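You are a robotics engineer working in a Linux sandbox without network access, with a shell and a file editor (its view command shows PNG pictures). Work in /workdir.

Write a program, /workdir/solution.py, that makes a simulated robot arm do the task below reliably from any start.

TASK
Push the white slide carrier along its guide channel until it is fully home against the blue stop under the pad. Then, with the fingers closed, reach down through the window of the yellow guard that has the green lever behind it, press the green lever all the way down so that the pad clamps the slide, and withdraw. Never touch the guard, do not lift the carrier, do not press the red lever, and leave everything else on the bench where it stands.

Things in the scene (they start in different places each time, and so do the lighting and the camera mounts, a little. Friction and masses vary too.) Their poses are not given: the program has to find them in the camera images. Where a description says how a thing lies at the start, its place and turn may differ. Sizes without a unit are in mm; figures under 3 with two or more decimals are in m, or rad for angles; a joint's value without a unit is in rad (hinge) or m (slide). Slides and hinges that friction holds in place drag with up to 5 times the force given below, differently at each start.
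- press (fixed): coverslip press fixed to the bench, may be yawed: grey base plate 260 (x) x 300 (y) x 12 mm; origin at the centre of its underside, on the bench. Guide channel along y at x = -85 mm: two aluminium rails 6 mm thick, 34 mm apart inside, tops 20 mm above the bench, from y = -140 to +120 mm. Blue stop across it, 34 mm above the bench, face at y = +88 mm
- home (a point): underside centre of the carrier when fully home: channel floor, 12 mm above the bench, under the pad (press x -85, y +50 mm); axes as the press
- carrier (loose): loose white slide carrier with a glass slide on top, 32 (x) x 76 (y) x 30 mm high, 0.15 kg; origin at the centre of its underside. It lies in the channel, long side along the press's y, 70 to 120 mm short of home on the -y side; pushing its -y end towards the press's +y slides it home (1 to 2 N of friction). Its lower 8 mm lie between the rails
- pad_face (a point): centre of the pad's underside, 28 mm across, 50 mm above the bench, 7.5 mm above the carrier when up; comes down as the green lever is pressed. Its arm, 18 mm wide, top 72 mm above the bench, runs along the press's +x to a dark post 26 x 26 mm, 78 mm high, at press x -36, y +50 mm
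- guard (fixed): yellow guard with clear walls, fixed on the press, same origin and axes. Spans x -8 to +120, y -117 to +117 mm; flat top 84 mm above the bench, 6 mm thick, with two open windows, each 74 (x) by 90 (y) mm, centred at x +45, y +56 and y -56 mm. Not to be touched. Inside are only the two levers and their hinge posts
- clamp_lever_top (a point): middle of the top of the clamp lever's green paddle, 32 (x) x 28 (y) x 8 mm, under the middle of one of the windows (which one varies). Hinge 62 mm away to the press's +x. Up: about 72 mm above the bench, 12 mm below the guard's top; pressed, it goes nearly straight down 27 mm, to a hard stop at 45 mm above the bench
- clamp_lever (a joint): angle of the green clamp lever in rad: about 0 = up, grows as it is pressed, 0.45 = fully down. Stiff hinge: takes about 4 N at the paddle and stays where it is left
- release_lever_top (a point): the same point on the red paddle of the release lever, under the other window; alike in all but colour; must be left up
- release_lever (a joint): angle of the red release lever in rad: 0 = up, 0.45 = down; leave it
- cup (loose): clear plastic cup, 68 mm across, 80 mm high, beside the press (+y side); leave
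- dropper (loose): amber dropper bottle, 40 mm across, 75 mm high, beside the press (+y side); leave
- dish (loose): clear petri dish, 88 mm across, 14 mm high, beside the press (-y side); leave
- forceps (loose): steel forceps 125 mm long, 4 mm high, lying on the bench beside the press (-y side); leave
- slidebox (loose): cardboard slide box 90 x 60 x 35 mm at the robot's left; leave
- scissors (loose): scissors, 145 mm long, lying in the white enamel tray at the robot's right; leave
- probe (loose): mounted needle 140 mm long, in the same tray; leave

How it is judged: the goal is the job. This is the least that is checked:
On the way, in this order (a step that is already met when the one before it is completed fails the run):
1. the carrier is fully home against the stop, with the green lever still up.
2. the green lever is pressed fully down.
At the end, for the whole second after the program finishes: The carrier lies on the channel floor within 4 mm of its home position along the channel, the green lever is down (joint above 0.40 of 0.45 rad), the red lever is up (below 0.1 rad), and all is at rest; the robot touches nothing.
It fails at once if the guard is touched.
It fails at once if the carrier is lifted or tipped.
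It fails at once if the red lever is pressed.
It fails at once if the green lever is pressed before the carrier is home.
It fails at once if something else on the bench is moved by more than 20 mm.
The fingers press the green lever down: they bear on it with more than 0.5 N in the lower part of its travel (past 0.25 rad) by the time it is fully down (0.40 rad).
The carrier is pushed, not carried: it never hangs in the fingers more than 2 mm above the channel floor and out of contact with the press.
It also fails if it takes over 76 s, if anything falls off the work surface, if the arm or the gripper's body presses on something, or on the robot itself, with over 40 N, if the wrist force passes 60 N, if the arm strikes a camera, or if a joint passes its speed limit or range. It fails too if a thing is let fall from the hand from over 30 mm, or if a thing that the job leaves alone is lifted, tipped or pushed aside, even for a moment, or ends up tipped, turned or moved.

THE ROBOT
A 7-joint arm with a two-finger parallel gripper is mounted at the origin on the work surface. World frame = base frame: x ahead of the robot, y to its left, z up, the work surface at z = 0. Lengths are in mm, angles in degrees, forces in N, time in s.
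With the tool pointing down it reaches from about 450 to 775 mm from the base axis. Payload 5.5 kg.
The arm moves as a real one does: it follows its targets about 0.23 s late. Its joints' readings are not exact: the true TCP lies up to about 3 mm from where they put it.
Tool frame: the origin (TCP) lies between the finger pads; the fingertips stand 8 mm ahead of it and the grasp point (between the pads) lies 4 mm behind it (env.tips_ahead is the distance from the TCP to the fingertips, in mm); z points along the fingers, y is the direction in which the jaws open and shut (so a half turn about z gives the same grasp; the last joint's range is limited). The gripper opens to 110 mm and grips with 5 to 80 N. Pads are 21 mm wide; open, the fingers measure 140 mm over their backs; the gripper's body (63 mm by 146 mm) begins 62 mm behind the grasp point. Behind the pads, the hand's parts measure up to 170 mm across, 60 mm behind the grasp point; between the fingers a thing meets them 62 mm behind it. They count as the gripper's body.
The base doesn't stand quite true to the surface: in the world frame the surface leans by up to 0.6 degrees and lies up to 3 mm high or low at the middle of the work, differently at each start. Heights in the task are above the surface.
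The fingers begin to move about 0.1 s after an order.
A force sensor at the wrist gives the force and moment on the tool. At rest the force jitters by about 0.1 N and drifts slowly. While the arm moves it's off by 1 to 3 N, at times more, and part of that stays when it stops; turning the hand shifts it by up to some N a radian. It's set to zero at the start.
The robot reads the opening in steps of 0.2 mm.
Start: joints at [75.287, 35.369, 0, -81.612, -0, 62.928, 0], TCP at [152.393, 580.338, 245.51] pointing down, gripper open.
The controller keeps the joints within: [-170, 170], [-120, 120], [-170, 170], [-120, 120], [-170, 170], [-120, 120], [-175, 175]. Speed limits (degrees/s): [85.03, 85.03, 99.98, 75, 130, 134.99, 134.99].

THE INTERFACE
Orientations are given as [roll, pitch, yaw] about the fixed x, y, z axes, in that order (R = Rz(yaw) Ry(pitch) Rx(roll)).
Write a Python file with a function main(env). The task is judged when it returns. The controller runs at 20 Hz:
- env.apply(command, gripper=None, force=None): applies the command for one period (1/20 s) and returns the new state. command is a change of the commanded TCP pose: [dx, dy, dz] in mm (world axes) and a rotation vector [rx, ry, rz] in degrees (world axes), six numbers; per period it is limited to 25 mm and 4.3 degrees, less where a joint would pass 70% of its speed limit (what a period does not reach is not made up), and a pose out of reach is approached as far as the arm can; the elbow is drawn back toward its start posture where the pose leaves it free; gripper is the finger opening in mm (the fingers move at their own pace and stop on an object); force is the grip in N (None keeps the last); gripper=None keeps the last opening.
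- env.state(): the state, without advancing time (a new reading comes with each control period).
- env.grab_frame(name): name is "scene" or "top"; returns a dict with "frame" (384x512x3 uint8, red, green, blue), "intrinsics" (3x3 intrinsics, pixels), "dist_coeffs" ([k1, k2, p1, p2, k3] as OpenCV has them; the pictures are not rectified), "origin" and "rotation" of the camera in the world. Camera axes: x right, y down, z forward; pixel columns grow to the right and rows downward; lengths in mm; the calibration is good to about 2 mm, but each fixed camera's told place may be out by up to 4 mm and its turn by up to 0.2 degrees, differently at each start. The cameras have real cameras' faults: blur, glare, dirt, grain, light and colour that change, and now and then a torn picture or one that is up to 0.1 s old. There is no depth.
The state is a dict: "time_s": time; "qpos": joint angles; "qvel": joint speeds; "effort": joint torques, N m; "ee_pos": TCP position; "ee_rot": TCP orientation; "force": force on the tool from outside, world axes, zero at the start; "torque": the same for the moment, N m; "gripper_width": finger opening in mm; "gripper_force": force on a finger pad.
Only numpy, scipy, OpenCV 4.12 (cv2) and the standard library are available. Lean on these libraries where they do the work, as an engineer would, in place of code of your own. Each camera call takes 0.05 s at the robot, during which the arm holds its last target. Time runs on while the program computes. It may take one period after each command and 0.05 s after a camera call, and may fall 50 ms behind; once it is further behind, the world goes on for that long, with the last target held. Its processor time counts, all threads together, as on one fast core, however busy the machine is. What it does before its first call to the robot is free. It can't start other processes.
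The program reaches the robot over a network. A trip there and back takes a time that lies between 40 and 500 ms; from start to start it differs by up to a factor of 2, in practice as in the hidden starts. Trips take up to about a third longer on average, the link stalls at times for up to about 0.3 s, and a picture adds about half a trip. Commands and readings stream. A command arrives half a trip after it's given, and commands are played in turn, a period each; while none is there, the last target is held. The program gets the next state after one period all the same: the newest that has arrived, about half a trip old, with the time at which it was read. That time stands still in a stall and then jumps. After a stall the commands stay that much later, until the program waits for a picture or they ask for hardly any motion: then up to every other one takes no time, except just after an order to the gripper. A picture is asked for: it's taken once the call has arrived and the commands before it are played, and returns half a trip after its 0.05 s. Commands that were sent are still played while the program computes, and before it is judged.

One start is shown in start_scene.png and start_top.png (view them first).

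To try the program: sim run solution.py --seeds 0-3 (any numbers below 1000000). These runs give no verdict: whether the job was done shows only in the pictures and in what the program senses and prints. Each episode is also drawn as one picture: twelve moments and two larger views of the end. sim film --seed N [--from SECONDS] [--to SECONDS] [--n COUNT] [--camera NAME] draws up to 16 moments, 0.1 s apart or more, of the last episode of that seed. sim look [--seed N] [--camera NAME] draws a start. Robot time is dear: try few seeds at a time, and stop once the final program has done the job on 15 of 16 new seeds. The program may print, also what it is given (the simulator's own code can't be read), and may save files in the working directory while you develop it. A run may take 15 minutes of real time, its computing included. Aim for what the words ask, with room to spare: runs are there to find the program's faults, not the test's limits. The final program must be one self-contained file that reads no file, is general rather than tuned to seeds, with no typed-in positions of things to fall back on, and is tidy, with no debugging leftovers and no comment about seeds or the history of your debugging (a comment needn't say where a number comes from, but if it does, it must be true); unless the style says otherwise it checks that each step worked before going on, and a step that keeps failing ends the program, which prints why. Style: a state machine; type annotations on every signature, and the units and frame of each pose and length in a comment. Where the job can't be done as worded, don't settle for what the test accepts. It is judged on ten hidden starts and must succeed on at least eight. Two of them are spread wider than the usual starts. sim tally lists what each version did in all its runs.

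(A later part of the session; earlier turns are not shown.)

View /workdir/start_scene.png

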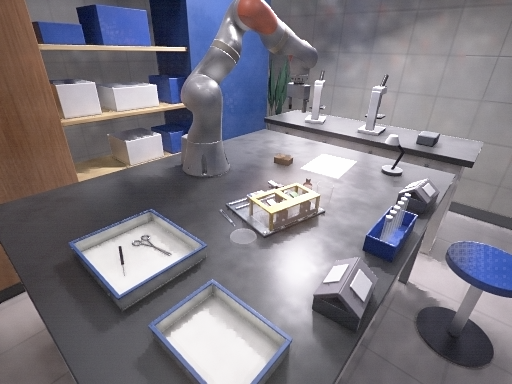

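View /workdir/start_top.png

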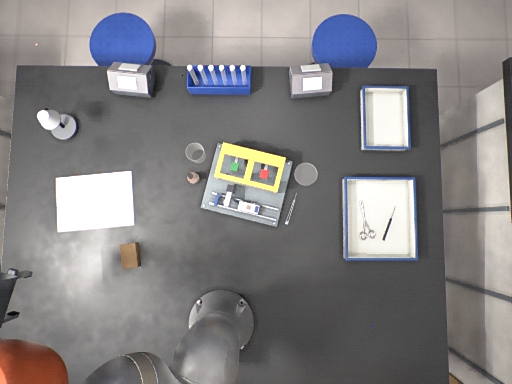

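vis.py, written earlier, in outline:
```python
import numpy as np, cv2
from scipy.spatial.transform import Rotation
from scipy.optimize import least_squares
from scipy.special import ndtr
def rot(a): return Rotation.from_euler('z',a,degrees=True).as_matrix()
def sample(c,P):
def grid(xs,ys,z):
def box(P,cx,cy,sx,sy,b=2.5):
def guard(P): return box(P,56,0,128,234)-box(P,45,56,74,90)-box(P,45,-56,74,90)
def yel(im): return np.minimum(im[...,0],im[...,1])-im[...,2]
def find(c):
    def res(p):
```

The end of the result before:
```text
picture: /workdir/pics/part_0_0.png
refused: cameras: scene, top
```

```bash
cd /workdir; cat > solution.py <<'E'
"""Coverslip press: push the slide carrier home, then press the green lever.

The top camera gives the press's pose (from the guard's yellow top), the green
lever's window and the carrier's place (from the slide's blue label). Both jobs
are done with closed fingers and end on a hard stop felt by the wrist sensor.

Units are mm, degrees, N and s. Frames: "world" is the robot's base frame;
"press" has its origin under the middle of the base plate, y along the channel
towards the blue stop, x towards the guard and z up from the bench.
"""
from __future__ import annotations

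from collections import Counter, deque
from dataclasses import dataclass
from enum import Enum, auto
from typing import Any, Callable

import cv2
import numpy as np
from scipy.ndimage import gaussian_filter1d
from scipy.optimize import least_squares
from scipy.spatial.transform import Rotation, Slerp
from scipy.special import ndtr

Array = np.ndarray
Picture = dict[str, Any]  # as returned by env.grab_frame

# The press and carrier: mm, press frame.
GUARD_Z = 84.0
GUARD_TOP = (56.0, 0.0, 128.0, 234.0)  # centre x, centre y, size x, size y
WINDOW_X, WINDOW_Y = 45.0, 56.0  # the windows are centred at (x, +y) and (x, -y)
WINDOW_SIZE = (74.0, 90.0)
PADDLE_UP_Z, PADDLE_DOWN_Z = 72.0, 45.0
CHANNEL_X = -85.0
CARRIER_TOP_Z = 42.0
HOME_END_Y = 12.0  # the carrier's -y end when it is home
LABEL_FROM_END = 8.5  # from that end to the middle of the slide's blue label

# The hand: mm.
FINGER_HALF_WIDTH = 10.5  # across the jaws' travel
FINGER_THICKNESS = 15.0  # along the jaws' travel
TIPS_TO_WRIST = 283.0
MIN_REACH = 450.0  # from the base axis, with the hand upright

# Motion: heights of the fingertips above the bench and lengths in mm, speeds in mm/s.
PERIOD = 0.05  # s
TRAVEL_Z = 125.0  # clear of everything on and around the press
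PUSH_Z = 30.0  # between the rails' tops and the carrier's top
PLACE_MARGIN = 14.0  # allowance for camera and arm errors along the bench
HEIGHT_MARGIN = 11.0  # allowance for bench and arm errors in height
LEVER_FREE_TRAVEL = 18.0  # from first touch, surely short of the lever's stop
LEVER_MAX_TRAVEL = 36.0
HOME_TOLERANCE = 4.0
TRAVEL_SPEED, VERTICAL_SPEED, PUSH_SPEED, LEVER_SPEED = 200.0, 70.0, 28.0, 5.0
PUSH_CREEP, LEVER_CREEP = 2.0, 1.2  # the arm is stiff and the link slow: meet stops gently
MAX_LEAN = 12.0  # degrees

# Forces: N.
TOUCH_RISE, STOP_RISE = 1.5, 5.0  # rise within a second that marks a touch, a hard stop
FREE_FORCE_LIMIT, LEVER_FORCE_LIMIT = 15.0, 42.0

# Vision.
MIN_GUARD_FIT = 0.75  # correlation of the picture with the guard's outline
MIN_PADDLE_CONTRAST, MIN_LABEL_CONTRAST = 30.0, 6.0  # grey levels

MAX_ATTEMPTS = 3
UP = np.array([0.0, 0.0, 1.0])


class StepFailed(Exception):
    """A step did not have the effect it should have."""


@dataclass(frozen=True)
class Press:
    """Pose of the press in the world frame: x and y in mm, yaw in degrees."""

    x: float
    y: float
    yaw: float

    @property
    def axes(self) -> Array:
        """The press's axes as columns, world frame."""
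        return Rotation.from_euler("z", self.yaw, degrees=True).as_matrix()

    def to_world(self, points: Array | list[float]) -> Array:
        """Points (..., 3) in mm, from the press frame to the world frame."""
        return np.asarray(points) @ self.axes.T + [self.x, self.y, 0.0]

    def from_world(self, points: Array) -> Array:
        """Points (..., 3) in mm, from the world frame to the press frame."""
        return (points - [self.x, self.y, 0.0]) @ self.axes


# ---------------------------------------------------------------- vision


def take_picture(env: Any) -> Picture:
    """The top camera's view, as a median of frames against grain and tearing."""
    shots = [env.grab_frame("top") for _ in range(3)]
    frame = np.median([shot["frame"] for shot in shots], axis=0).astype(np.float32)
    return {**shots[-1], "frame": frame}


def level_grid(xs: Array, ys: Array, z: float) -> Array:
    """Points (len(xs), len(ys), 3) at height z; mm, in the caller's frame."""
    x, y = np.meshgrid(xs, ys, indexing="ij")
    return np.dstack([x, y, np.full(x.shape, z)])


def colours_at(picture: Picture, grid: Array) -> Array:
    """The RGB seen at a grid of points (rows, columns, 3); mm, world frame."""
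    axes = Rotation.from_euler("xyz", picture["rotation"], degrees=True).as_matrix()
    in_camera = (grid.reshape(-1, 3) - picture["origin"]) @ axes
    pixels, _ = cv2.projectPoints(
        in_camera, np.zeros(3), np.zeros(3), picture["intrinsics"], picture["dist_coeffs"])
    pixels = pixels.reshape(*grid.shape[:2], 2).astype(np.float32)
    return cv2.remap(picture["frame"], pixels, None, cv2.INTER_LINEAR,
                     borderMode=cv2.BORDER_REPLICATE)


def yellowness(rgb: Array) -> Array:
    """High on yellow, near zero or below on grey, red, green and blue."""
    return rgb[..., :2].min(axis=-1) - rgb[..., 2]


def guard_outline(points: Array) -> Array:
    """1 on the guard's top, 0 off it, blurred as the camera blurs; points in mm, press frame."""
    blur = 2.5  # mm

    def rectangle(x: float, y: float, size_x: float, size_y: float) -> Array:
        """A soft-edged rectangle; centre and size in mm, press frame."""
        return (ndtr((size_x / 2 - np.abs(points[..., 0] - x)) / blur)
                * ndtr((size_y / 2 - np.abs(points[..., 1] - y)) / blur))

    return (rectangle(*GUARD_TOP) - rectangle(WINDOW_X, WINDOW_Y, *WINDOW_SIZE)
            - rectangle(WINDOW_X, -WINDOW_Y, *WINDOW_SIZE))


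def search_press(picture: Picture) -> Press:
    """A rough pose: the best match of the guard's outline anywhere in front of the robot."""
    cell, half = 4.0, 36  # mm per cell; half the template's side in cells
    bench = level_grid(np.arange(250, 950, cell), np.arange(-500, 500, cell), GUARD_Z)  # world
    yellow = yellowness(colours_at(picture, bench))
    offsets = cell * np.arange(-half, half + 1)
    patch = level_grid(offsets, offsets, 0.0)  # mm from the guard's centre, world axes
    centre = np.array([*GUARD_TOP[:2], GUARD_Z])  # mm, press frame
    matches = []
    for yaw in range(-180, 180, 5):
        turn = Press(0.0, 0.0, yaw)
        template = guard_outline(turn.from_world(patch) + centre).astype(np.float32)
        _, score, _, (column, row) = cv2.minMaxLoc(
            cv2.matchTemplate(yellow, template, cv2.TM_CCOEFF_NORMED))
        origin = bench[row + half, column + half] - turn.to_world(centre)  # mm, world
        matches.append((score, Press(origin[0], origin[1], yaw)))
    return max(matches, key=lambda match: match[0])[1]


def find_press(picture: Picture) -> Press:
    """The press's pose, by fitting the guard's outline under uneven light."""
    rough = search_press(picture)
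    around_guard = level_grid(np.arange(-24, 137, 2.0), np.arange(-134, 135, 2.0), GUARD_Z)
    grid = rough.to_world(around_guard)  # mm, world
    yellow = yellowness(colours_at(picture, grid)).ravel()
    shading = around_guard.reshape(-1, 3) / GUARD_Z  # columns: ramp in x, ramp in y, constant

    def residual(pose: Array) -> Array:
        """What the outline leaves unexplained; pose is x, y (mm, world) and yaw (degrees)."""
        outline = guard_outline(Press(*pose).from_world(grid)).reshape(-1, 1)
        model = np.hstack([shading, shading * outline])
        return yellow - model @ np.linalg.lstsq(model, yellow, rcond=None)[0]

    fit = least_squares(residual, [rough.x, rough.y, rough.yaw])
    quality = np.sqrt(max(0.0, 1 - fit.fun.var() / max(yellow.var(), 1.0)))
    if quality < MIN_GUARD_FIT or yellow.std() < 1.0:
        raise StepFailed(f"the yellow guard is not in view (fit {quality:.2f})")
    return Press(*fit.x)


def find_green_window(picture: Picture, press: Press) -> float:
    """The y (mm, press frame) of the window with the green paddle under it."""
    offsets = np.arange(-10, 11, 2.0)  # mm from a paddle's middle
    greenness = []
    for y in (WINDOW_Y, -WINDOW_Y):
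        paddle = press.to_world(level_grid(WINDOW_X + offsets, y + offsets, PADDLE_UP_Z))
        red, green, _ = colours_at(picture, paddle).mean(axis=(0, 1))
        greenness.append(green - red)
    contrast = greenness[0] - greenness[1]
    if abs(contrast) < MIN_PADDLE_CONTRAST:
        raise StepFailed("cannot tell the green lever from the red one")
    return float(np.copysign(WINDOW_Y, contrast))


def find_carrier_end(picture: Picture, press: Press) -> float | None:
    """The y (mm, press frame) of the carrier's -y end, or None if its label is not seen."""
    ys = np.arange(-160, 50, 0.5)  # mm, press frame: the channel up to the pad
    strip = level_grid(CHANNEL_X + np.arange(-8, 9, 2.0), ys, CARRIER_TOP_Z)
    rgb = colours_at(picture, press.to_world(strip)).mean(axis=0)
    blueness = rgb[:, 2] - rgb[:, 0]
    label = gaussian_filter1d(blueness, 8) - gaussian_filter1d(blueness, 30)
    if label.max() < MIN_LABEL_CONTRAST:
        return None
    return float(ys[label.argmax()] - LABEL_FROM_END)


# ---------------------------------------------------------------- motion


def hand_orientation(press: Press, lean: float = 0.0) -> Rotation:
    """Fingers down, jaws along the channel, wrist leant `lean` degrees from the base (world)."""
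    heading = (press.yaw + 90.0) % 180.0 - 90.0
    return Rotation.from_euler("yz", [180.0 + lean, heading], degrees=True)


def to_cylindrical(point: Array) -> Array:
    """A world point (mm) as radius (mm), bearing (degrees) and height (mm)."""
    return np.array([np.hypot(*point[:2]), np.degrees(np.arctan2(point[1], point[0])), point[2]])


def from_cylindrical(radius: float, bearing: float, z: float) -> Array:
    """The world point (mm) at a radius (mm), bearing (degrees) and height (mm)."""
    angle = np.radians(bearing)
    return np.array([radius * np.cos(angle), radius * np.sin(angle), z])


class Arm:
    """Moves the point midway between the fingertips. Positions are in mm, world frame."""

    def __init__(self, env: Any) -> None:
        self.env = env
        self.state = env.state()
        self.target, self.orientation = self.measured_pose()  # as last commanded

    def measured_pose(self) -> tuple[Array, Rotation]:
        """The fingertips' position (mm) and the hand's orientation as read, world frame."""
        orientation = Rotation.from_euler("xyz", self.state["ee_rot"], degrees=True)
        return self.state["ee_pos"] + orientation.apply(self.env.tips_ahead * UP), orientation

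    @property
    def tips(self) -> Array:
        """The fingertips' position as read; mm, world frame."""
        return self.measured_pose()[0]

    def command(self, target: Array, orientation: Rotation) -> None:
        """Spend one period on taking the fingertips to `target` (mm, world frame)."""
        ahead = self.env.tips_ahead * UP  # mm, tool frame
        shift = target - orientation.apply(ahead) - (self.target - self.orientation.apply(ahead))
        turn = (orientation * self.orientation.inv()).as_rotvec(degrees=True)
        self.state = self.env.apply(np.concatenate([shift, turn]))
        self.target, self.orientation = target, orientation

    def wait_for(self, done: Callable[[], bool], seconds: float) -> bool:
        """Hold the target until `done`; False if the time runs out first."""
        for _ in range(round(seconds / PERIOD)):
            if done():
                return True
            self.command(self.target, self.orientation)
        return done()

    def order_fingers_shut(self) -> None:
        """Start closing the fingers, without waiting for them."""
        self.state = self.env.apply(np.zeros(6), gripper=0.0, force=40.0)

    def check_force(self, limit: float) -> None:
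        """Fail the step if the wrist force passes `limit` (N)."""
        force = np.linalg.norm(self.state["force"])
        if force > limit:
            raise StepFailed(f"unexpected force of {force:.0f} N on the hand")

    def follow(self, path: Callable[[float], Array], orientation: Rotation, seconds: float,
               force_limit: float) -> None:
        """Ease along path(0..1) (mm, world frame) while turning to `orientation`."""
        turn = Slerp([0, 1], Rotation.concatenate([self.orientation, orientation]))
        periods = int(np.ceil(max(seconds, 0.5) / PERIOD))
        for share in (1 - np.cos(np.linspace(0, np.pi, periods + 1)[1:])) / 2:
            self.command(path(share), turn(share))
            self.check_force(force_limit)

    def line(self, goal: Array, speed: float, force_limit: float = FREE_FORCE_LIMIT) -> None:
        """Move straight to `goal` (mm, world frame) at a mean `speed` (mm/s)."""
        start = self.target
        self.follow(lambda share: start + share * (goal - start), self.orientation,
                    np.linalg.norm(goal - start) / speed, force_limit)

    def swing(self, goal: Array, orientation: Rotation) -> None:
        """Travel round the base to `goal` (mm, world frame) and arrive there."""
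        start, end = to_cylindrical(self.target), to_cylindrical(goal)
        seconds = 0.5 + np.linalg.norm(goal - self.target) / TRAVEL_SPEED
        self.follow(lambda share: from_cylindrical(*(start + share * (end - start))),
                    orientation, seconds, FREE_FORCE_LIMIT)
        self.arrive()

    def arrive(self) -> None:
        """Wait until the hand is at its target; fail the step if it does not get there."""
        if not self.wait_for(lambda: np.linalg.norm(self.tips - self.target) < 1.0, 3.0):
            miss = np.linalg.norm(self.tips - self.target)
            self.target, self.orientation = self.measured_pose()
            raise StepFailed(f"the hand stopped {miss:.0f} mm from its target")

    def feel(self, direction: Array, distance: float, speed: float, rise: float) -> Array | None:
        """Advance along a world unit vector until the resistance rises by `rise` (N).

        Returns the fingertips' position then (mm, world frame), or None if nothing
        was met within `distance` (mm). The speed is in mm/s.
        """
        goal = self.target + distance * direction
        resistance: deque[float] = deque(maxlen=round(1.0 / PERIOD))
        last_time = None
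        while (goal - self.tips) @ direction > 1.0:
            fresh = self.state["time_s"] != last_time
            last_time = self.state["time_s"]
            if fresh:
                resistance.append(-self.state["force"] @ direction)
                if resistance[-1] - min(resistance) > rise:
                    return self.tips
                self.check_force(LEVER_FORCE_LIMIT)
            advance = speed * PERIOD if fresh else 0.0  # never advance blind in a link stall
            self.command(self.target + advance * direction, self.orientation)
        return None

    def back_off(self, direction: Array) -> None:
        """Unload a contact at once, by 2 mm along a world unit vector."""
        self.command(self.target + 2.0 * direction, self.orientation)

    def lift(self) -> None:
        """Go straight up to the travelling height, if below it, and arrive there."""
        if self.target[2] < TRAVEL_Z - 1.0:
            self.line(np.array([*self.target[:2], TRAVEL_Z]), VERTICAL_SPEED, np.inf)
        self.arrive()


# ---------------------------------------------------------------- the job


class State(Enum):
    CLOSE_FINGERS = auto()
    SURVEY = auto()
    PUSH_CARRIER = auto()
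    CHECK_HOME = auto()
    PRESS_LEVER = auto()
    WITHDRAW = auto()
    DONE = auto()


class Job:
    """The state machine. Each state checks its result and returns the next state."""

    press: Press
    window_y: float  # mm, press frame: the green lever's window
    carrier_end_y: float  # mm, press frame: the carrier's -y end

    def __init__(self, env: Any) -> None:
        self.env = env
        self.arm = Arm(env)
        self.lever_touch_z: float | None = None  # mm, world frame: first touch of the paddle

    def run(self) -> None:
        """Run to the end. A failed state is tried again from the travelling height."""
        handlers = {
            State.CLOSE_FINGERS: self.close_fingers,
            State.SURVEY: self.survey,
            State.PUSH_CARRIER: self.push_carrier,
            State.CHECK_HOME: self.check_home,
            State.PRESS_LEVER: self.press_lever,
            State.WITHDRAW: self.withdraw,
        }
        attempts: Counter[State] = Counter()
        state, trouble = State.CLOSE_FINGERS, ""
        while state is not State.DONE:
            attempts[state] += 1
            try:
                self.arm.lift()
                if attempts[state] <= MAX_ATTEMPTS:
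                    state = handlers[state]()
            except StepFailed as failure:
                trouble = f": {failure}"
                print(f"{state.name} failed{trouble}")
            if attempts[state] > MAX_ATTEMPTS:
                print(f"Giving up, {state.name} keeps failing{trouble}")
                return
        print("Done: the carrier is home and the green lever is down.")

    def close_fingers(self) -> State:
        """Make the hand a single blunt tool."""
        self.arm.order_fingers_shut()
        if not self.arm.wait_for(lambda: self.arm.state["gripper_width"] < 2.0, 4.0):
            raise StepFailed("the fingers did not close")
        return State.SURVEY

    def survey(self) -> State:
        """Find the press, the green lever and the carrier."""
        picture = take_picture(self.env)
        self.press = find_press(picture)
        self.window_y = find_green_window(picture, self.press)
        end_y = find_carrier_end(picture, self.press)
        if end_y is None:
            raise StepFailed("the carrier is not seen in the channel")
        self.carrier_end_y = end_y
        print(f"Press at ({self.press.x:.0f}, {self.press.y:.0f}) mm, yaw {self.press.yaw:.1f}; "
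              f"green lever at y {self.window_y:+.0f}; carrier {HOME_END_Y - end_y:.0f} mm short.")
        return State.PUSH_CARRIER

    def push_carrier(self) -> State:
        """Come down behind the carrier and push it until the stop is felt."""
        arm, press = self.arm, self.press
        along = press.axes[:, 1]
        # Fingertip positions along the channel: mm, press frame.
        stop_y = HOME_END_Y - FINGER_THICKNESS
        creep_y = stop_y - PLACE_MARGIN
        start_y = min(self.carrier_end_y - FINGER_THICKNESS - PLACE_MARGIN - 3.0, creep_y)

        # Where the channel lies too near the base, leaning the hand keeps the wrist in reach.
        stroke = press.to_world(np.linspace([CHANNEL_X, start_y, 0], [CHANNEL_X, stop_y, 0]))
        shortfall = max(0.0, MIN_REACH - np.linalg.norm(stroke, axis=1).min())
        lean = min(np.degrees(shortfall / TIPS_TO_WRIST), MAX_LEAN)
        z = PUSH_Z + FINGER_HALF_WIDTH * np.sin(np.radians(lean))

        arm.swing(press.to_world([CHANNEL_X, start_y, TRAVEL_Z]), hand_orientation(press, lean))
        arm.line(press.to_world([CHANNEL_X, start_y, z]), VERTICAL_SPEED)
        arm.arrive()
        try:
            arm.line(press.to_world([CHANNEL_X, creep_y, z]), PUSH_SPEED)
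            contact = arm.feel(along, 2 * PLACE_MARGIN, PUSH_CREEP, STOP_RISE)
        finally:
            # Leave the carrier sideways, so that rising fingers cannot drag it up.
            arm.back_off(-along)
            arm.line(arm.tips - 12.0 * along, PUSH_SPEED, np.inf)
            arm.arrive()
        if contact is None:
            raise StepFailed("no stop was felt where the carrier should be home")
        print(f"Stop felt {press.from_world(contact)[1] - stop_y:+.1f} mm from where expected.")
        return State.CHECK_HOME

    def check_home(self) -> State:
        """Clear the camera's view; push again if it shows the carrier short of home."""
        radius, bearing, _ = to_cylindrical(self.press.to_world([0.0, 0.0, 0.0]))
        self.arm.swing(from_cylindrical(radius, bearing + 28.0, TRAVEL_Z),
                       hand_orientation(self.press))
        end_y = find_carrier_end(take_picture(self.env), self.press)
        if end_y is None:
            raise StepFailed("the carrier is not seen in the channel")
        print(f"Carrier seen {HOME_END_Y - end_y:+.1f} mm short of home.")
        self.carrier_end_y = end_y
        return State.PUSH_CARRIER if HOME_END_Y - end_y > HOME_TOLERANCE else State.PRESS_LEVER

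    def press_lever(self) -> State:
        """Reach through the window and press the green paddle down to its hard stop."""
        arm, press = self.arm, self.press
        arm.swing(press.to_world([WINDOW_X, self.window_y, TRAVEL_Z]), hand_orientation(press))
        arm.line(press.to_world([WINDOW_X, self.window_y, PADDLE_UP_Z + HEIGHT_MARGIN + 2.0]),
                 VERTICAL_SPEED)
        arm.arrive()
        try:
            if self.lever_touch_z is None:
                touch = arm.feel(-UP, 2 * HEIGHT_MARGIN, LEVER_SPEED, TOUCH_RISE)
                if touch is None:
                    raise StepFailed("the green paddle was not felt")
                self.lever_touch_z = touch[2]
            arm.line(np.array([*arm.target[:2], self.lever_touch_z - LEVER_FREE_TRAVEL]),
                     LEVER_SPEED, LEVER_FORCE_LIMIT)
            stop = arm.feel(-UP, LEVER_MAX_TRAVEL - LEVER_FREE_TRAVEL, LEVER_CREEP, STOP_RISE)
        finally:
            arm.back_off(UP)
        if stop is None:
            raise StepFailed("the lever's hard stop was not felt")
        travel = self.lever_touch_z - stop[2]
        if travel < LEVER_FREE_TRAVEL or stop[2] > PADDLE_DOWN_Z + HEIGHT_MARGIN + 2.0:
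            raise StepFailed(f"the lever stuck after {travel:.0f} mm")
        print(f"Lever pressed {travel:.1f} mm, to its stop at a height of {stop[2]:.1f} mm.")
        return State.WITHDRAW

    def withdraw(self) -> State:
        """Confirm that the hand, lifted out of the guard, is free."""
        self.arm.check_force(FREE_FORCE_LIMIT)
        return State.DONE


def main(env: Any) -> None:
    """Do the job on the given robot."""
    Job(env).run()
E
cat > tv.py <<'E'
import vis, solution as S, numpy as np
from scipy.ndimage import gaussian_filter1d as g
from scipy.signal import find_peaks
for f,c in vis.load():
    c['frame']=c['frame'].astype(np.float32)
    p=S.find_press(c)
    o=np.arange(-10,11,2.)
    gr=[(lambda m:m[1]-m[0])(S.colours_at(c,p.to_world(S.level_grid(45+o,y+o,72))).mean((0,1))) for y in (56,-56)]
    ys=np.arange(-160,130,.5); rgb=S.colours_at(c,p.to_world(S.level_grid(-85+np.arange(-8,9,2.),ys,42))).mean(0); b=rgb[:,2]-rgb[:,0]; l=g(b,8)-g(b,30)
    pk=np.sort(l[:420][find_peaks(l[:420])[0]])[::-1][:2]
    rgb=S.colours_at(c,p.to_world(S.level_grid(-85+np.arange(-8,9,2.),ys,34))).mean(0); b=rgb[:,2]-rgb[:,0]; l=g(b,8)-g(b,30)
    print(f[:12],np.round([p.x,p.y,p.yaw],1),np.round(gr),S.find_carrier_end(c,p),pk.round(1),ys[460+l[460:].argmax()])
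print(S.hand_orientation(S.Press(0,0,10),10).as_matrix().round(2))
E
python3 tv.py
```

```text
data/g0_6818 [549.6 -22.9   2.9] [  91. -143.] -93.5 [38.5  7.2] 92.5
data/g1_6403 [576.7  59.8 -14.1] [-132.   77.] -59.0 [28.1  6.1] 93.0
data/g2_7321 [523.7 -16.1  15.1] [-76.  63.] -101.0 [42.5  6.3] 92.5
data/g3_7299 [524.8 -53.2 -16.9] [ 19. -97.] -64.0 [21.   4.4] 93.5
data/g4_7052 [580.1   9.9 -14.5] [  73. -144.] -59.0 [36.9  5.4] 92.5
data/g5_8855 [592.7 157.3  -7. ] [ 18. -97.] -85.5 [36.5  9.9] 95.0
data/g6_6693 [518.5 -87.9  -4.3] [-122.   73.] -106.0 [31.6  4.4] 93.5
data/g7_7119 [563.2 -13.9  -9.4] [-149.   97.] -58.5 [42.2  4.9] 93.0
looks/t100.p [543.3  38.6 -17. ] [-138.   87.] -57.5 [28.8  6.5] 95.0
looks/t101.p [524.6  15.2   1.8] [-137.   76.] -88.5 [37.5  4.4] 94.5
looks/t102.p [531.   36.9  -7.8] [-124.   90.] -63.0 [42.7  7.9] 95.0
looks/t103.p [587.4 -50.2  13.3] [-137.   86.] -95.0 [41.9  5.5] 94.0
looks/t104.p [604.6 -31.3 -14.4] [  63. -123.] -89.5 [32.6  3.7] 93.5
looks/t105.p [603.2  57.7   1.7] [  92. -119.] -83.5 [32.9  3.2] 90.0
looks/t106.p [585.3 -65.4  -2.4] [-118.   67.] -72.0 [28.3  4.5] 94.0
looks/t107.p [589.9 -84.1   6.8] [  69. -115.] -93.0 [32.2  4. ] 92.5
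looks/t108.p [ 616.9 -101.7   -4.2] [  59. -133.] -91.0 [30.4  5. ] 91.5
looks/t109.p [493.7 103.2  -4.6] [-98.  75.] -57.5 [37.9  6.4] 94.5
looks/t110.p [584.3  45.3  -1.3] [  73. -147.] -85.5 [37.3  5.6] 93.0
looks/t111.p [540.6  15.8   5. ] [-138.   64.] -91.5 [30.4  4.1] 92.5
looks/t112.p [576.3  23.  -15.4] [  68. -126.] -100.5 [42.4  5.7] 94.0
looks/t113.p [557.  -14.3   4. ] [-148.   83.] -66.0 [33.9  5.1] 91.0
looks/t114.p [ 567.9 -108.4    6.4] [-125.   82.] -66.0 [30.7  5. ] 93.5
looks/t115.p [577.9  25.4  11.6] [  66. -100.] -75.5 [25.6  4.8] 92.5
looks/t116.p [507.1 -66.8  16.3] [ 40. -86.] -61.0 [34.7 10.8] 94.0
looks/t117.p [516.8  28.2  -4.6] [-116.   87.] -74.0 [29.2  5.4] 93.0
looks/t118.p [528.7 201.  -11.5] [ 32. -80.] -82.5 [21.8  3.7] 89.0
looks/t119.p [522.5 136.1 -11.8] [-114.   95.] -100.0 [31.5  7.9] 92.5
looks/t120.p [ 621.  -147.2    5.6] [-145.   91.] -83.0 [34.9  9.2] 94.0
looks/t121.p [ 539.5 -110.6    3.4] [  80. -129.] -72.0 [30.8  4.3] 93.0
looks/t122.p [631.2 -77.6  -9.9] [-93.  58.] -96.0 [32.2  5.2] 95.0
looks/t123.p [ 533.9 -213.6  -10.8] [  52. -110.] -60.5 [8.6 3.3] 94.0
looks/t124.p [593.5 -73.6   9.2] [-132.   95.] -75.0 [37.9  5.6] 92.5
looks/t125.p [500.5 -93.4 -12.2] [-83.  39.] -93.5 [22.8  3.6] 92.5
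looks/t126.p [563.7  63.7  16.7] [-119.   97.] -102.0 [38.9  7.7] 92.5
looks/t127.p [504.1 -98.1  14.9] [  43. -105.] -78.0 [22.6  2.5] 93.0
looks/t128.p [493.6 110.5  -2.9] [  97. -141.] -57.0 [25.5  5.3] 91.5
looks/t129.p [ 504.1 -113.    11.8] [  72. -130.] -68.0 [22.   5.4] 94.0
looks/t130.p [ 506.8 -199.8   -4.7] [-133.   91.] -84.5 [38.1  3.9] 94.0
looks/t131.p [579.4   7.9 -10.5] [  85. -140.] -60.0 [40.3  3.1] 91.5
looks/t132.p [581.  -51.5  14.7] [-136.   97.] -69.5 [38.9  6.4] 91.5
looks/t133.p [550.8  94.6   4.3] [-121.   71.] -68.0 [34.5  6.5] 93.0
looks/t134.p [590.6  79.1   9.8] [  79. -139.] -94.5 [33.9  5.8] 94.0
looks/t135.p [528.2   5.1  16.6] [-68.  86.] -58.5 [43.   4.7] 93.5
looks/t136.p [610.  -72.8  -4. ] [-138.   85.] -73.0 [44.7  9.1] 94.0
looks/t137.p [563.9 -16.    4.9] [-109.   79.] -73.5 [39.5  6.5] 91.5
looks/t138.p [537.8 -55.7  14. ] [-138.   68.] -92.0 [30.6  5. ] 92.5
looks/t139.p [571.7 -48.2 -14.7] [  82. -147.] -74.0 [30.7  9.6] 92.5
looks/t140.p [563.5 128.  -10.9] [-102.   43.] -101.5 [36.1  6.8] 90.5
looks/t141.p [590.4  47.9 -11.9] [-148.   89.] -96.0 [43.5  3.1] 93.0
looks/t142.p [540.4 -44.7  14.9] [  94. -142.] -66.0 [38.3  4.5] 94.0
looks/t143.p [488.   35.1   5.8] [  85. -137.] -75.0 [23.3  5.9] 92.0
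looks/t144.p [494.4 -55.4 -12.8] [-95.  61.] -65.0 [22.2  2.8] 92.0
looks/t145.p [548.7 -89.2  -8.8] [-114.   59.] -76.5 [28.3  4.1] 92.5
looks/t146.p [529.8 -69.4  -4.7] [-139.   75.] -75.5 [27.6  5.8] 91.0
looks/t147.p [538.   72.1   2.3] [  82. -132.] -104.5 [38.9  5.9] 93.0
[[-0.97 -0.17 -0.17]
 [-0.17  0.98 -0.03]
 [ 0.17 -0.   -0.98]]
```

```bash
cd /workdir; python3 - <<'E'
s=open('solution.py').read()
a=s.index("        goal = self.target + distance * direction"); b=s.index("    def back_off")
s=s[:a]+'''        resistance: deque[float] = deque(maxlen=round(1.0 / PERIOD))
        last_time = None
        for _ in range(round(distance / (speed * PERIOD))):
            # Never advance blind while the link stalls.
            if not self.wait_for(lambda: self.state["time_s"] != last_time, 2.0):
                raise StepFailed("no new readings from the robot")
            last_time = self.state["time_s"]
            resistance.append(-self.state["force"] @ direction)
            if resistance[-1] - min(resistance) > rise:
                return self.tips
            self.check_force(CONTACT_FORCE_LIMIT)
            self.command(self.target + speed * PERIOD * direction, self.orientation)
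        return None

'''+s[b:]
s=s.replace("LEVER_FORCE_LIMIT","CONTACT_FORCE_LIMIT")
s=s.replace("arm.feel(-UP, 2 * HEIGHT_MARGIN, LEVER_SPEED","arm.feel(-UP, 2.5 * HEIGHT_MARGIN, LEVER_SPEED")
open('solution.py','w').write(s)
E
cat > wrap.txt <<'E'

_main=main
def main(env):
    import pickle
    log=[]
    class W:
        tips_ahead=env.tips_ahead
        def state(s): return env.state()
        def grab_frame(s,n):
            f=env.grab_frame(n); pics.append(f); return f
        def apply(s,*a,**k):
            st=env.apply(*a,**k); log.append((st,j.arm.target.copy())); return st
    pics=[]
    j=Job(W()); j.run(); print('t',j.arm.state['time_s'],'q4',min(l[0]['qpos'][3] for l in log))
    s0=None
    r,b,_=to_cylindrical(j.press.to_world([0.,0,0])); j.arm.swing(from_cylindrical(r,b+35,160.),j.arm.orientation)
    end={n:env.grab_frame(n) for n in('top','scene')}
    pickle.dump(dict(log=log,pics=pics,end=end,press=(j.press.x,j.press.y,j.press.yaw),wy=j.window_y),open(f'data/r_{j.press.x:.0f}_{j.press.y:.0f}.pkl','wb'))
E
cat solution.py wrap.txt > dev.py; sim run dev.py --seeds 0-3
cat > show.py <<'E'
import pickle,glob,cv2,numpy as np,solution as S,sys
from scipy.spatial.transform import Rotation as R
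def proj(c,P):
    Rm=R.from_euler('xyz',c['rotation'],degrees=True).as_matrix()
    return cv2.projectPoints((np.atleast_2d(P)-c['origin'])@Rm,np.zeros(3),np.zeros(3),c['intrinsics'],c['dist_coeffs'])[0][:,0]
rows=[]
for f in sorted(glob.glob('data/r_*')):
    d=pickle.load(open(f,'rb')); p=S.Press(*d['press']); T=[]
    for c in (d['pics'][3],d['end']['top'],d['end']['scene']):
        u,v=proj(c,p.to_world([0,0,40.]))[0].astype(int)
        T.append(cv2.resize(c['frame'][v-45:v+45,u-60:u+60,::-1],None,fx=3.5,fy=3.5,interpolation=cv2.INTER_CUBIC))
    pl=np.full((315,700,3),255,np.uint8)
    t=np.array([l[0]['time_s'] for l in d['log']]); F=np.array([l[0]['force'] for l in d['log']])@p.axes
    for k in range(-20,41,10): cv2.line(pl,(0,210-k*5),(700,210-k*5),(220,220,220))
    for k,col in enumerate([(0,0,255),(0,160,0),(255,0,0)]): cv2.polylines(pl,[np.c_[t*11,210-F[:,k]*5].astype(np.int32)],False,col)
    cv2.putText(pl,f,(5,20),0,.5,(0,0,0)); rows.append(np.hstack(T+[pl]))
cv2.imwrite('m.png',np.vstack(rows))
E
python3 show.py
```

View /workdir/m.png

```text
seed 0: ran (50.03 s, 0.23 s of it while the program computed)
  peaks (forces smoothed over 0.04 s; joint_speed as a share of its limit): {'wrist_N': 15.22, 'joint_speed': 0.33}
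  printed:
    Press at (525, -53) mm, yaw -16.8; green lever at y +56; carrier 76 mm short.
    Stop felt +0.3 mm from where expected.
    Carrier seen -0.5 mm short of home.
    Lever pressed 26.4 mm, to its stop at a height of 48.9 mm.
    Done: the carrier is home and the green lever is down.
    t 45.15 q4 -113.4388819383002
seed 1: ran (53.13 s, 0.23 s of it while the program computed)
  peaks (forces smoothed over 0.04 s; joint_speed as a share of its limit): {'wrist_N': 17.1, 'joint_speed': 0.33}
  printed:
    Press at (524, -16) mm, yaw 15.1; green lever at y -56; carrier 113 mm short.
    Stop felt -4.7 mm from where expected.
    Carrier seen +0.5 mm short of home.
    Lever pressed 29.2 mm, to its stop at a height of 43.6 mm.
    Done: the carrier is home and the green lever is down.
    t 47.8333 q4 -112.9178202336462
seed 2: ran (51.55 s, 0.21 s of it while the program computed)
  peaks (forces smoothed over 0.04 s; joint_speed as a share of its limit): {'wrist_N': 14.09, 'joint_speed': 0.29}
  printed:
    Press at (577, 60) mm, yaw -14.1; green lever at y -56; carrier 71 mm short.
    Stop felt +0.1 mm from where expected.
    Carrier seen -1.5 mm short of home.
    Lever pressed 27.0 mm, to its stop at a height of 46.3 mm.
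    Done: the carrier is home and the green lever is down.
    t 46.1 q4 -109.69503018408261
seed 3: ran (52.37 s, 0.21 s of it while the program computed)
  peaks (forces smoothed over 0.04 s; joint_speed as a share of its limit): {'wrist_N': 14.83, 'joint_speed': 0.33}
  printed:
    Press at (550, -23) mm, yaw 2.9; green lever at y +56; carrier 106 mm short.
    Stop felt +2.9 mm from where expected.
    Carrier seen +0.0 mm short of home.
    Lever pressed 26.7 mm, to its stop at a height of 44.3 mm.
    Done: the carrier is home and the green lever is down.
    t 47.7167 q4 -110.5968786432665
seed 0 drawn, picture: /workdir/pics/film_13_0.png
seed 1 drawn, picture: /workdir/pics/film_13_1.png
seed 2 drawn, picture: /workdir/pics/film_13_2.png
seed 3 drawn, picture: /workdir/pics/film_13_3.png
4 run
```

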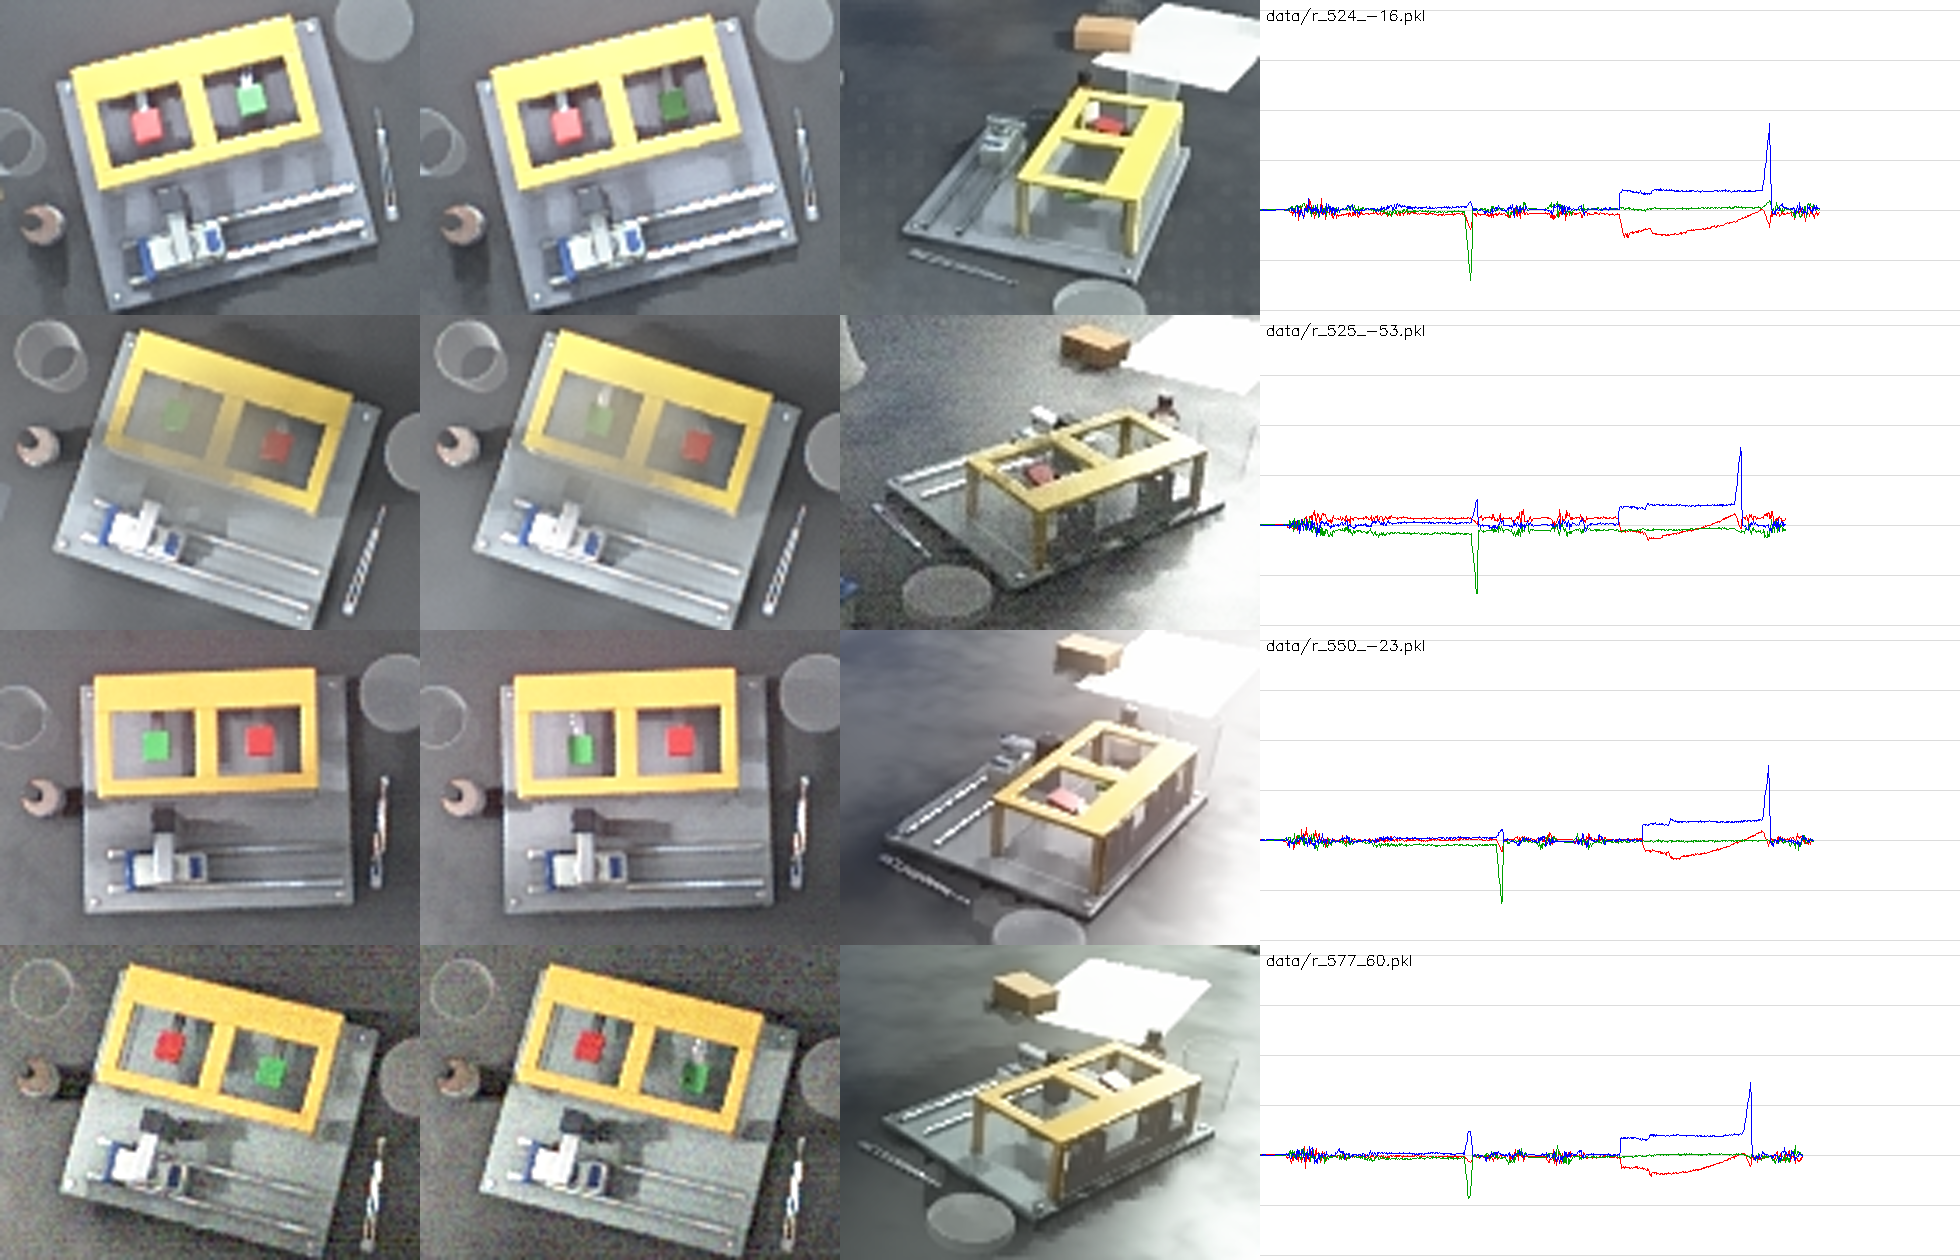

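```bash
cd /workdir; python3 - <<'E'
s=open('solution.py').read()
def rep(a,b):
    global s
    assert s.count(a)==1,a
    s=s.replace(a,b)
rep("LEVER_MAX_TRAVEL = 36.0\nHOME_TOLERANCE = 4.0\n","HOME_TOLERANCE = 5.0  # a little over one pixel of the top camera\n")
rep('''TOUCH_RISE, STOP_RISE = 1.5, 5.0  # rise within a second that marks a touch, a hard stop
FREE_FORCE_LIMIT, CONTACT_FORCE_LIMIT = 15.0, 42.0''','''TOUCH_RISE, HOME_RISE, LEVER_STOP_RISE = 2.0, 5.0, 9.0  # within a second, to count as contact
FREE_FORCE_LIMIT, CONTACT_FORCE_LIMIT = 15.0, 45.0''')
a=s.index("class State(Enum):"); b=s.index("class Job:")
st=s[a:b]; s=s[:a]+s[b:]
rep('''class StepFailed(Exception):
    """A step did not have the effect it should have."""
''',st.replace("class State(Enum):\n",'class State(Enum):\n    """The steps of the job, in order."""\n\n')+'''class StepFailed(Exception):
    """A step did not have its effect. The job goes back to `resume`, or repeats the step."""

    def __init__(self, reason: str, resume: State | None = None) -> None:
        super().__init__(reason)
        self.resume = resume
''')
rep('''        start, end = to_cylindrical(self.target)''','''        if self.tips[2] < TRAVEL_Z - 5.0:
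            raise StepFailed("the hand is too low to travel")
        start, end = to_cylindrical(self.target)''')
rep('''        """Go straight up to the travelling height, if below it, and arrive there."""
        if self.target[2] < TRAVEL_Z - 1.0:
            self.line(np.array([*self.target[:2], TRAVEL_Z]), VERTICAL_SPEED, np.inf)
        self.arrive()
''','''        """Go straight up to the travelling height, if below it."""
        if self.target[2] < TRAVEL_Z - 1.0:
            self.line(np.array([*self.target[:2], TRAVEL_Z]), VERTICAL_SPEED, np.inf)
        self.wait_for(lambda: self.tips[2] > TRAVEL_Z - 3.0, 3.0)
''')
a=s.index("        attempts: Counter[State]"); b=s.index('        print("Done:')
s=s[:a]+'''        failures: Counter[State] = Counter()
        state = State.CLOSE_FINGERS
        while state is not State.DONE:
            try:
                state = handlers[state]()
            except StepFailed as failure:
                print(f"{state.name} failed: {failure}.")
                self.arm.lift()
                failures[state] += 1
                if failures[state] == MAX_ATTEMPTS:
                    print(f"Giving up: {state.name} failed {MAX_ATTEMPTS} times.")
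                    return
                state = failure.resume or state
'''+s[b:]
rep("PUSH_CREEP, STOP_RISE)","PUSH_CREEP, HOME_RISE)")
rep('''        return State.CHECK_HOME
''','''        arm.lift()
        return State.CHECK_HOME
''')
rep('''        print(f"Carrier seen {HOME_END_Y - end_y:+.1f} mm short of home.")
        self.carrier_end_y = end_y
        return State.PUSH_CARRIER if HOME_END_Y - end_y > HOME_TOLERANCE else State.PRESS_LEVER
''','''        self.carrier_end_y = end_y
        if HOME_END_Y - end_y > HOME_TOLERANCE:
            raise StepFailed(f"the carrier is {HOME_END_Y - end_y:.0f} mm short of home",
                             resume=State.PUSH_CARRIER)
        print(f"Carrier seen {end_y - HOME_END_Y:+.1f} mm from home.")
        return State.PRESS_LEVER
''')
a=s.index("        arm.swing(press.to_world([WINDOW_X"); b=s.index("        finally:\n            arm.back_off(UP)")
s=s[:a]+'''        above = press.to_world([WINDOW_X, self.window_y, 0.0])  # mm, world: under the window
        arm.swing(above + TRAVEL_Z * UP, hand_orientation(press))
        arm.line(above + (PADDLE_UP_Z + HEIGHT_MARGIN) * UP, VERTICAL_SPEED)
        arm.arrive()
        try:
            if self.lever_touch_z is None:
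                touch = arm.feel(-UP, 2 * HEIGHT_MARGIN, LEVER_SPEED, TOUCH_RISE)
                if touch is None:
                    raise StepFailed("the green paddle was not felt")
                self.lever_touch_z = touch[2]
            creep_z = self.lever_touch_z - LEVER_FREE_TRAVEL  # mm, world
            arm.line(above + creep_z * UP, LEVER_SPEED, CONTACT_FORCE_LIMIT)
            stop = arm.feel(-UP, creep_z - (PADDLE_DOWN_Z - HEIGHT_MARGIN), LEVER_CREEP,
                            LEVER_STOP_RISE)
'''.replace("above","spot")+s[b:]
rep("PADDLE_DOWN_Z + HEIGHT_MARGIN + 2.0","PADDLE_DOWN_Z + HEIGHT_MARGIN")
rep("HEIGHT_MARGIN = 11.0  # allowance for bench and arm errors in height","HEIGHT_MARGIN = 13.0  # allowance for bench and arm errors and the paddle's tilt")
rep('''        """Confirm that the hand, lifted out of the guard, is free."""
''','''        """Lift the hand straight out of the guard and confirm that it is free."""
        self.arm.lift()
        self.arm.arrive()
''')
rep("        z = PUSH_Z + FINGER_HALF_WIDTH * np.sin(np.radians(lean))\n","        z = PUSH_Z + FINGER_HALF_WIDTH * np.sin(np.radians(lean))  # mm: lower corner at PUSH_Z\n")
open('solution.py','w').write(s)
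E
rm data/r_*
cat > stress.txt <<'E'

MIN_REACH=600.
_fp=find_press
_fc=find_carrier_end
_n=[0]
_true=[None]
def find_press(pic):
    p=_fp(pic); _true[0]=p; s=1 if p.yaw>0 else -1
    o=p.to_world([7.*s,6.*s,0]); return Press(o[0],o[1],p.yaw)
_fg=find_green_window
def find_green_window(pic,p): return _fg(pic,_true[0])
def find_carrier_end(pic,p):
    _n[0]+=1; e=_fc(pic,_true[0])
    return e-8 if _n[0]==2 and p.yaw<0 else e
E
cat solution.py stress.txt wrap.txt > dev.py; sim run dev.py --seeds 0-1; python3 show.py
```

View /workdir/m.png

```text
seed 0: ran (76.76 s, 0.14 s of it while the program computed)
  peaks (forces smoothed over 0.04 s; joint_speed as a share of its limit): {'wrist_N': 19.08, 'joint_speed': 0.33}
  printed:
    Press at (516, -57) mm, yaw -16.8; green lever at y +56; carrier 76 mm short.
    Stop felt +6.4 mm from where expected.
    CHECK_HOME failed: the carrier is 7 mm short of home.
    Stop felt +6.5 mm from where expected.
    Carrier seen +0.5 mm from home.
    Lever pressed 28.5 mm, to its stop at a height of 47.2 mm.
    Done: the carrier is home and the green lever is down.
    t 71.975 q4 -107.5497491717198
seed 1: ran (48.08 s, 0.14 s of it while the program computed)
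  peaks (forces smoothed over 0.04 s; joint_speed as a share of its limit): {'wrist_N': 20.52, 'joint_speed': 0.32}
  printed:
    Press at (529, -8) mm, yaw 15.1; green lever at y -56; carrier 113 mm short.
    Stop felt -10.3 mm from where expected.
    Carrier seen -0.5 mm from home.
    Lever pressed 26.5 mm, to its stop at a height of 45.1 mm.
    Done: the carrier is home and the green lever is down.
    t 42.7917 q4 -103.0873188702735
seed 0 drawn, picture: /workdir/pics/film_15_0.png
seed 1 drawn, picture: /workdir/pics/film_15_1.png
2 run
```

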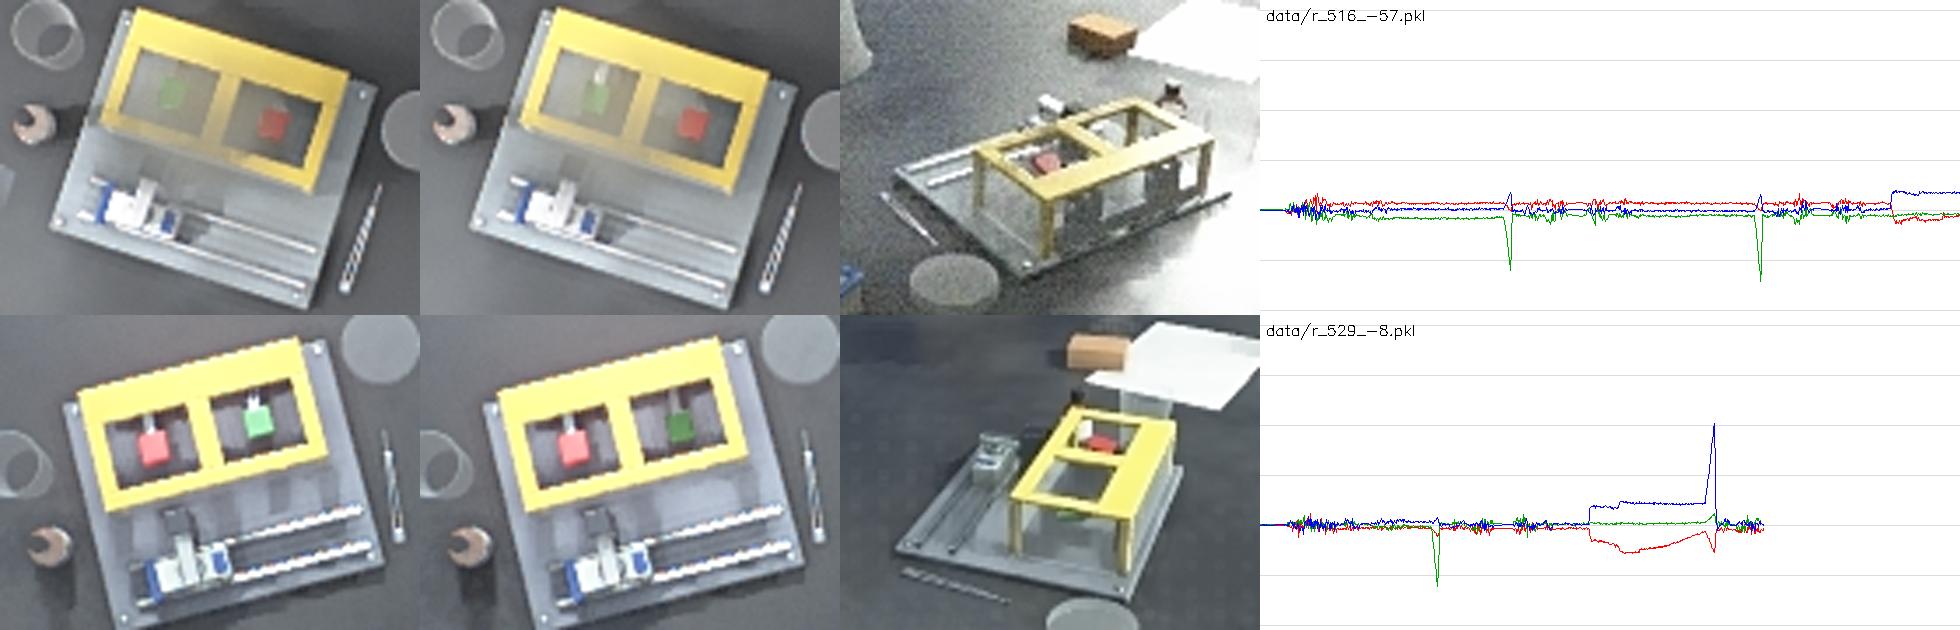

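```bash
cd /workdir; sim run solution.py --seeds 200-207
```

```text
seed 200: ran (51.83 s, 0.21 s of it while the program computed)
  peaks (forces smoothed over 0.04 s; joint_speed as a share of its limit): {'wrist_N': 20.85, 'joint_speed': 0.33}
  printed:
    Press at (562, -61) mm, yaw -2.3; green lever at y -56; carrier 85 mm short.
    Stop felt +4.5 mm from where expected.
    Carrier seen +0.5 mm from home.
    Lever pressed 27.9 mm, to its stop at a height of 47.3 mm.
    Done: the carrier is home and the green lever is down.
seed 201: ran (49.83 s, 0.22 s of it while the program computed)
  peaks (forces smoothed over 0.04 s; joint_speed as a share of its limit): {'wrist_N': 17.29, 'joint_speed': 0.34}
  printed:
    Press at (601, -102) mm, yaw 3.1; green lever at y -56; carrier 115 mm short.
    Stop felt -2.4 mm from where expected.
    Carrier seen +0.0 mm from home.
    Lever pressed 26.5 mm, to its stop at a height of 43.4 mm.
    Done: the carrier is home and the green lever is down.
seed 202: ran (49.38 s, 0.21 s of it while the program computed)
  peaks (forces smoothed over 0.04 s; joint_speed as a share of its limit): {'wrist_N': 19.76, 'joint_speed': 0.33}
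  printed:
    Press at (516, -26) mm, yaw 6.4; green lever at y -56; carrier 112 mm short.
    Stop felt +0.2 mm from where expected.
    Carrier seen +0.5 mm from home.
    Lever pressed 27.0 mm, to its stop at a height of 43.6 mm.
    Done: the carrier is home and the green lever is down.
seed 203: ran (47.11 s, 0.23 s of it while the program computed)
  peaks (forces smoothed over 0.04 s; joint_speed as a share of its limit): {'wrist_N': 17.84, 'joint_speed': 0.34}
  printed:
    Press at (507, -79) mm, yaw -9.1; green lever at y -56; carrier 96 mm short.
    Stop felt -4.3 mm from where expected.
    Carrier seen +0.0 mm from home.
    Lever pressed 29.2 mm, to its stop at a height of 46.8 mm.
    Done: the carrier is home and the green lever is down.
seed 204: ran (49.01 s, 0.15 s of it while the program computed)
  peaks (forces smoothed over 0.04 s; joint_speed as a share of its limit): {'wrist_N': 20.43, 'joint_speed': 0.3}
  printed:
    Press at (572, 74) mm, yaw -9.7; green lever at y -56; carrier 93 mm short.
    Stop felt +2.0 mm from where expected.
    Carrier seen +0.0 mm from home.
    Lever pressed 27.0 mm, to its stop at a height of 48.9 mm.
    Done: the carrier is home and the green lever is down.
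seed 205: ran (46.43 s, 0.15 s of it while the program computed)
  peaks (forces smoothed over 0.04 s; joint_speed as a share of its limit): {'wrist_N': 17.74, 'joint_speed': 0.32}
  printed:
    Press at (587, -22) mm, yaw -10.6; green lever at y -56; carrier 98 mm short.
    Stop felt -1.4 mm from where expected.
    Carrier seen +0.0 mm from home.
    Lever pressed 26.1 mm, to its stop at a height of 46.0 mm.
    Done: the carrier is home and the green lever is down.
seed 206: ran (47.52 s, 0.23 s of it while the program computed)
  peaks (forces smoothed over 0.04 s; joint_speed as a share of its limit): {'wrist_N': 18.64, 'joint_speed': 0.33}
  printed:
    Press at (540, -61) mm, yaw -6.0; green lever at y +56; carrier 79 mm short.
    Stop felt +0.8 mm from where expected.
    Carrier seen +1.0 mm from home.
    Lever pressed 27.4 mm, to its stop at a height of 42.7 mm.
    Done: the carrier is home and the green lever is down.
seed 207: ran (51.48 s, 0.24 s of it while the program computed)
  peaks (forces smoothed over 0.04 s; joint_speed as a share of its limit): {'wrist_N': 19.87, 'joint_speed': 0.33}
  printed:
    Press at (538, 22) mm, yaw 2.6; green lever at y -56; carrier 120 mm short.
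    Stop felt -1.0 mm from where expected.
    Carrier seen +0.0 mm from home.
    Lever pressed 30.2 mm, to its stop at a height of 46.3 mm.
    Done: the carrier is home and the green lever is down.
seed 200 drawn, picture: /workdir/pics/film_23_200.png
seed 201 drawn, picture: /workdir/pics/film_23_201.png
seed 202 drawn, picture: /workdir/pics/film_23_202.png
seed 203 drawn, picture: /workdir/pics/film_23_203.png
seed 204 drawn, picture: /workdir/pics/film_23_204.png
seed 205 drawn, picture: /workdir/pics/film_23_205.png
seed 206 drawn, picture: /workdir/pics/film_23_206.png
seed 207 drawn, picture: /workdir/pics/film_23_207.png
8 run
```

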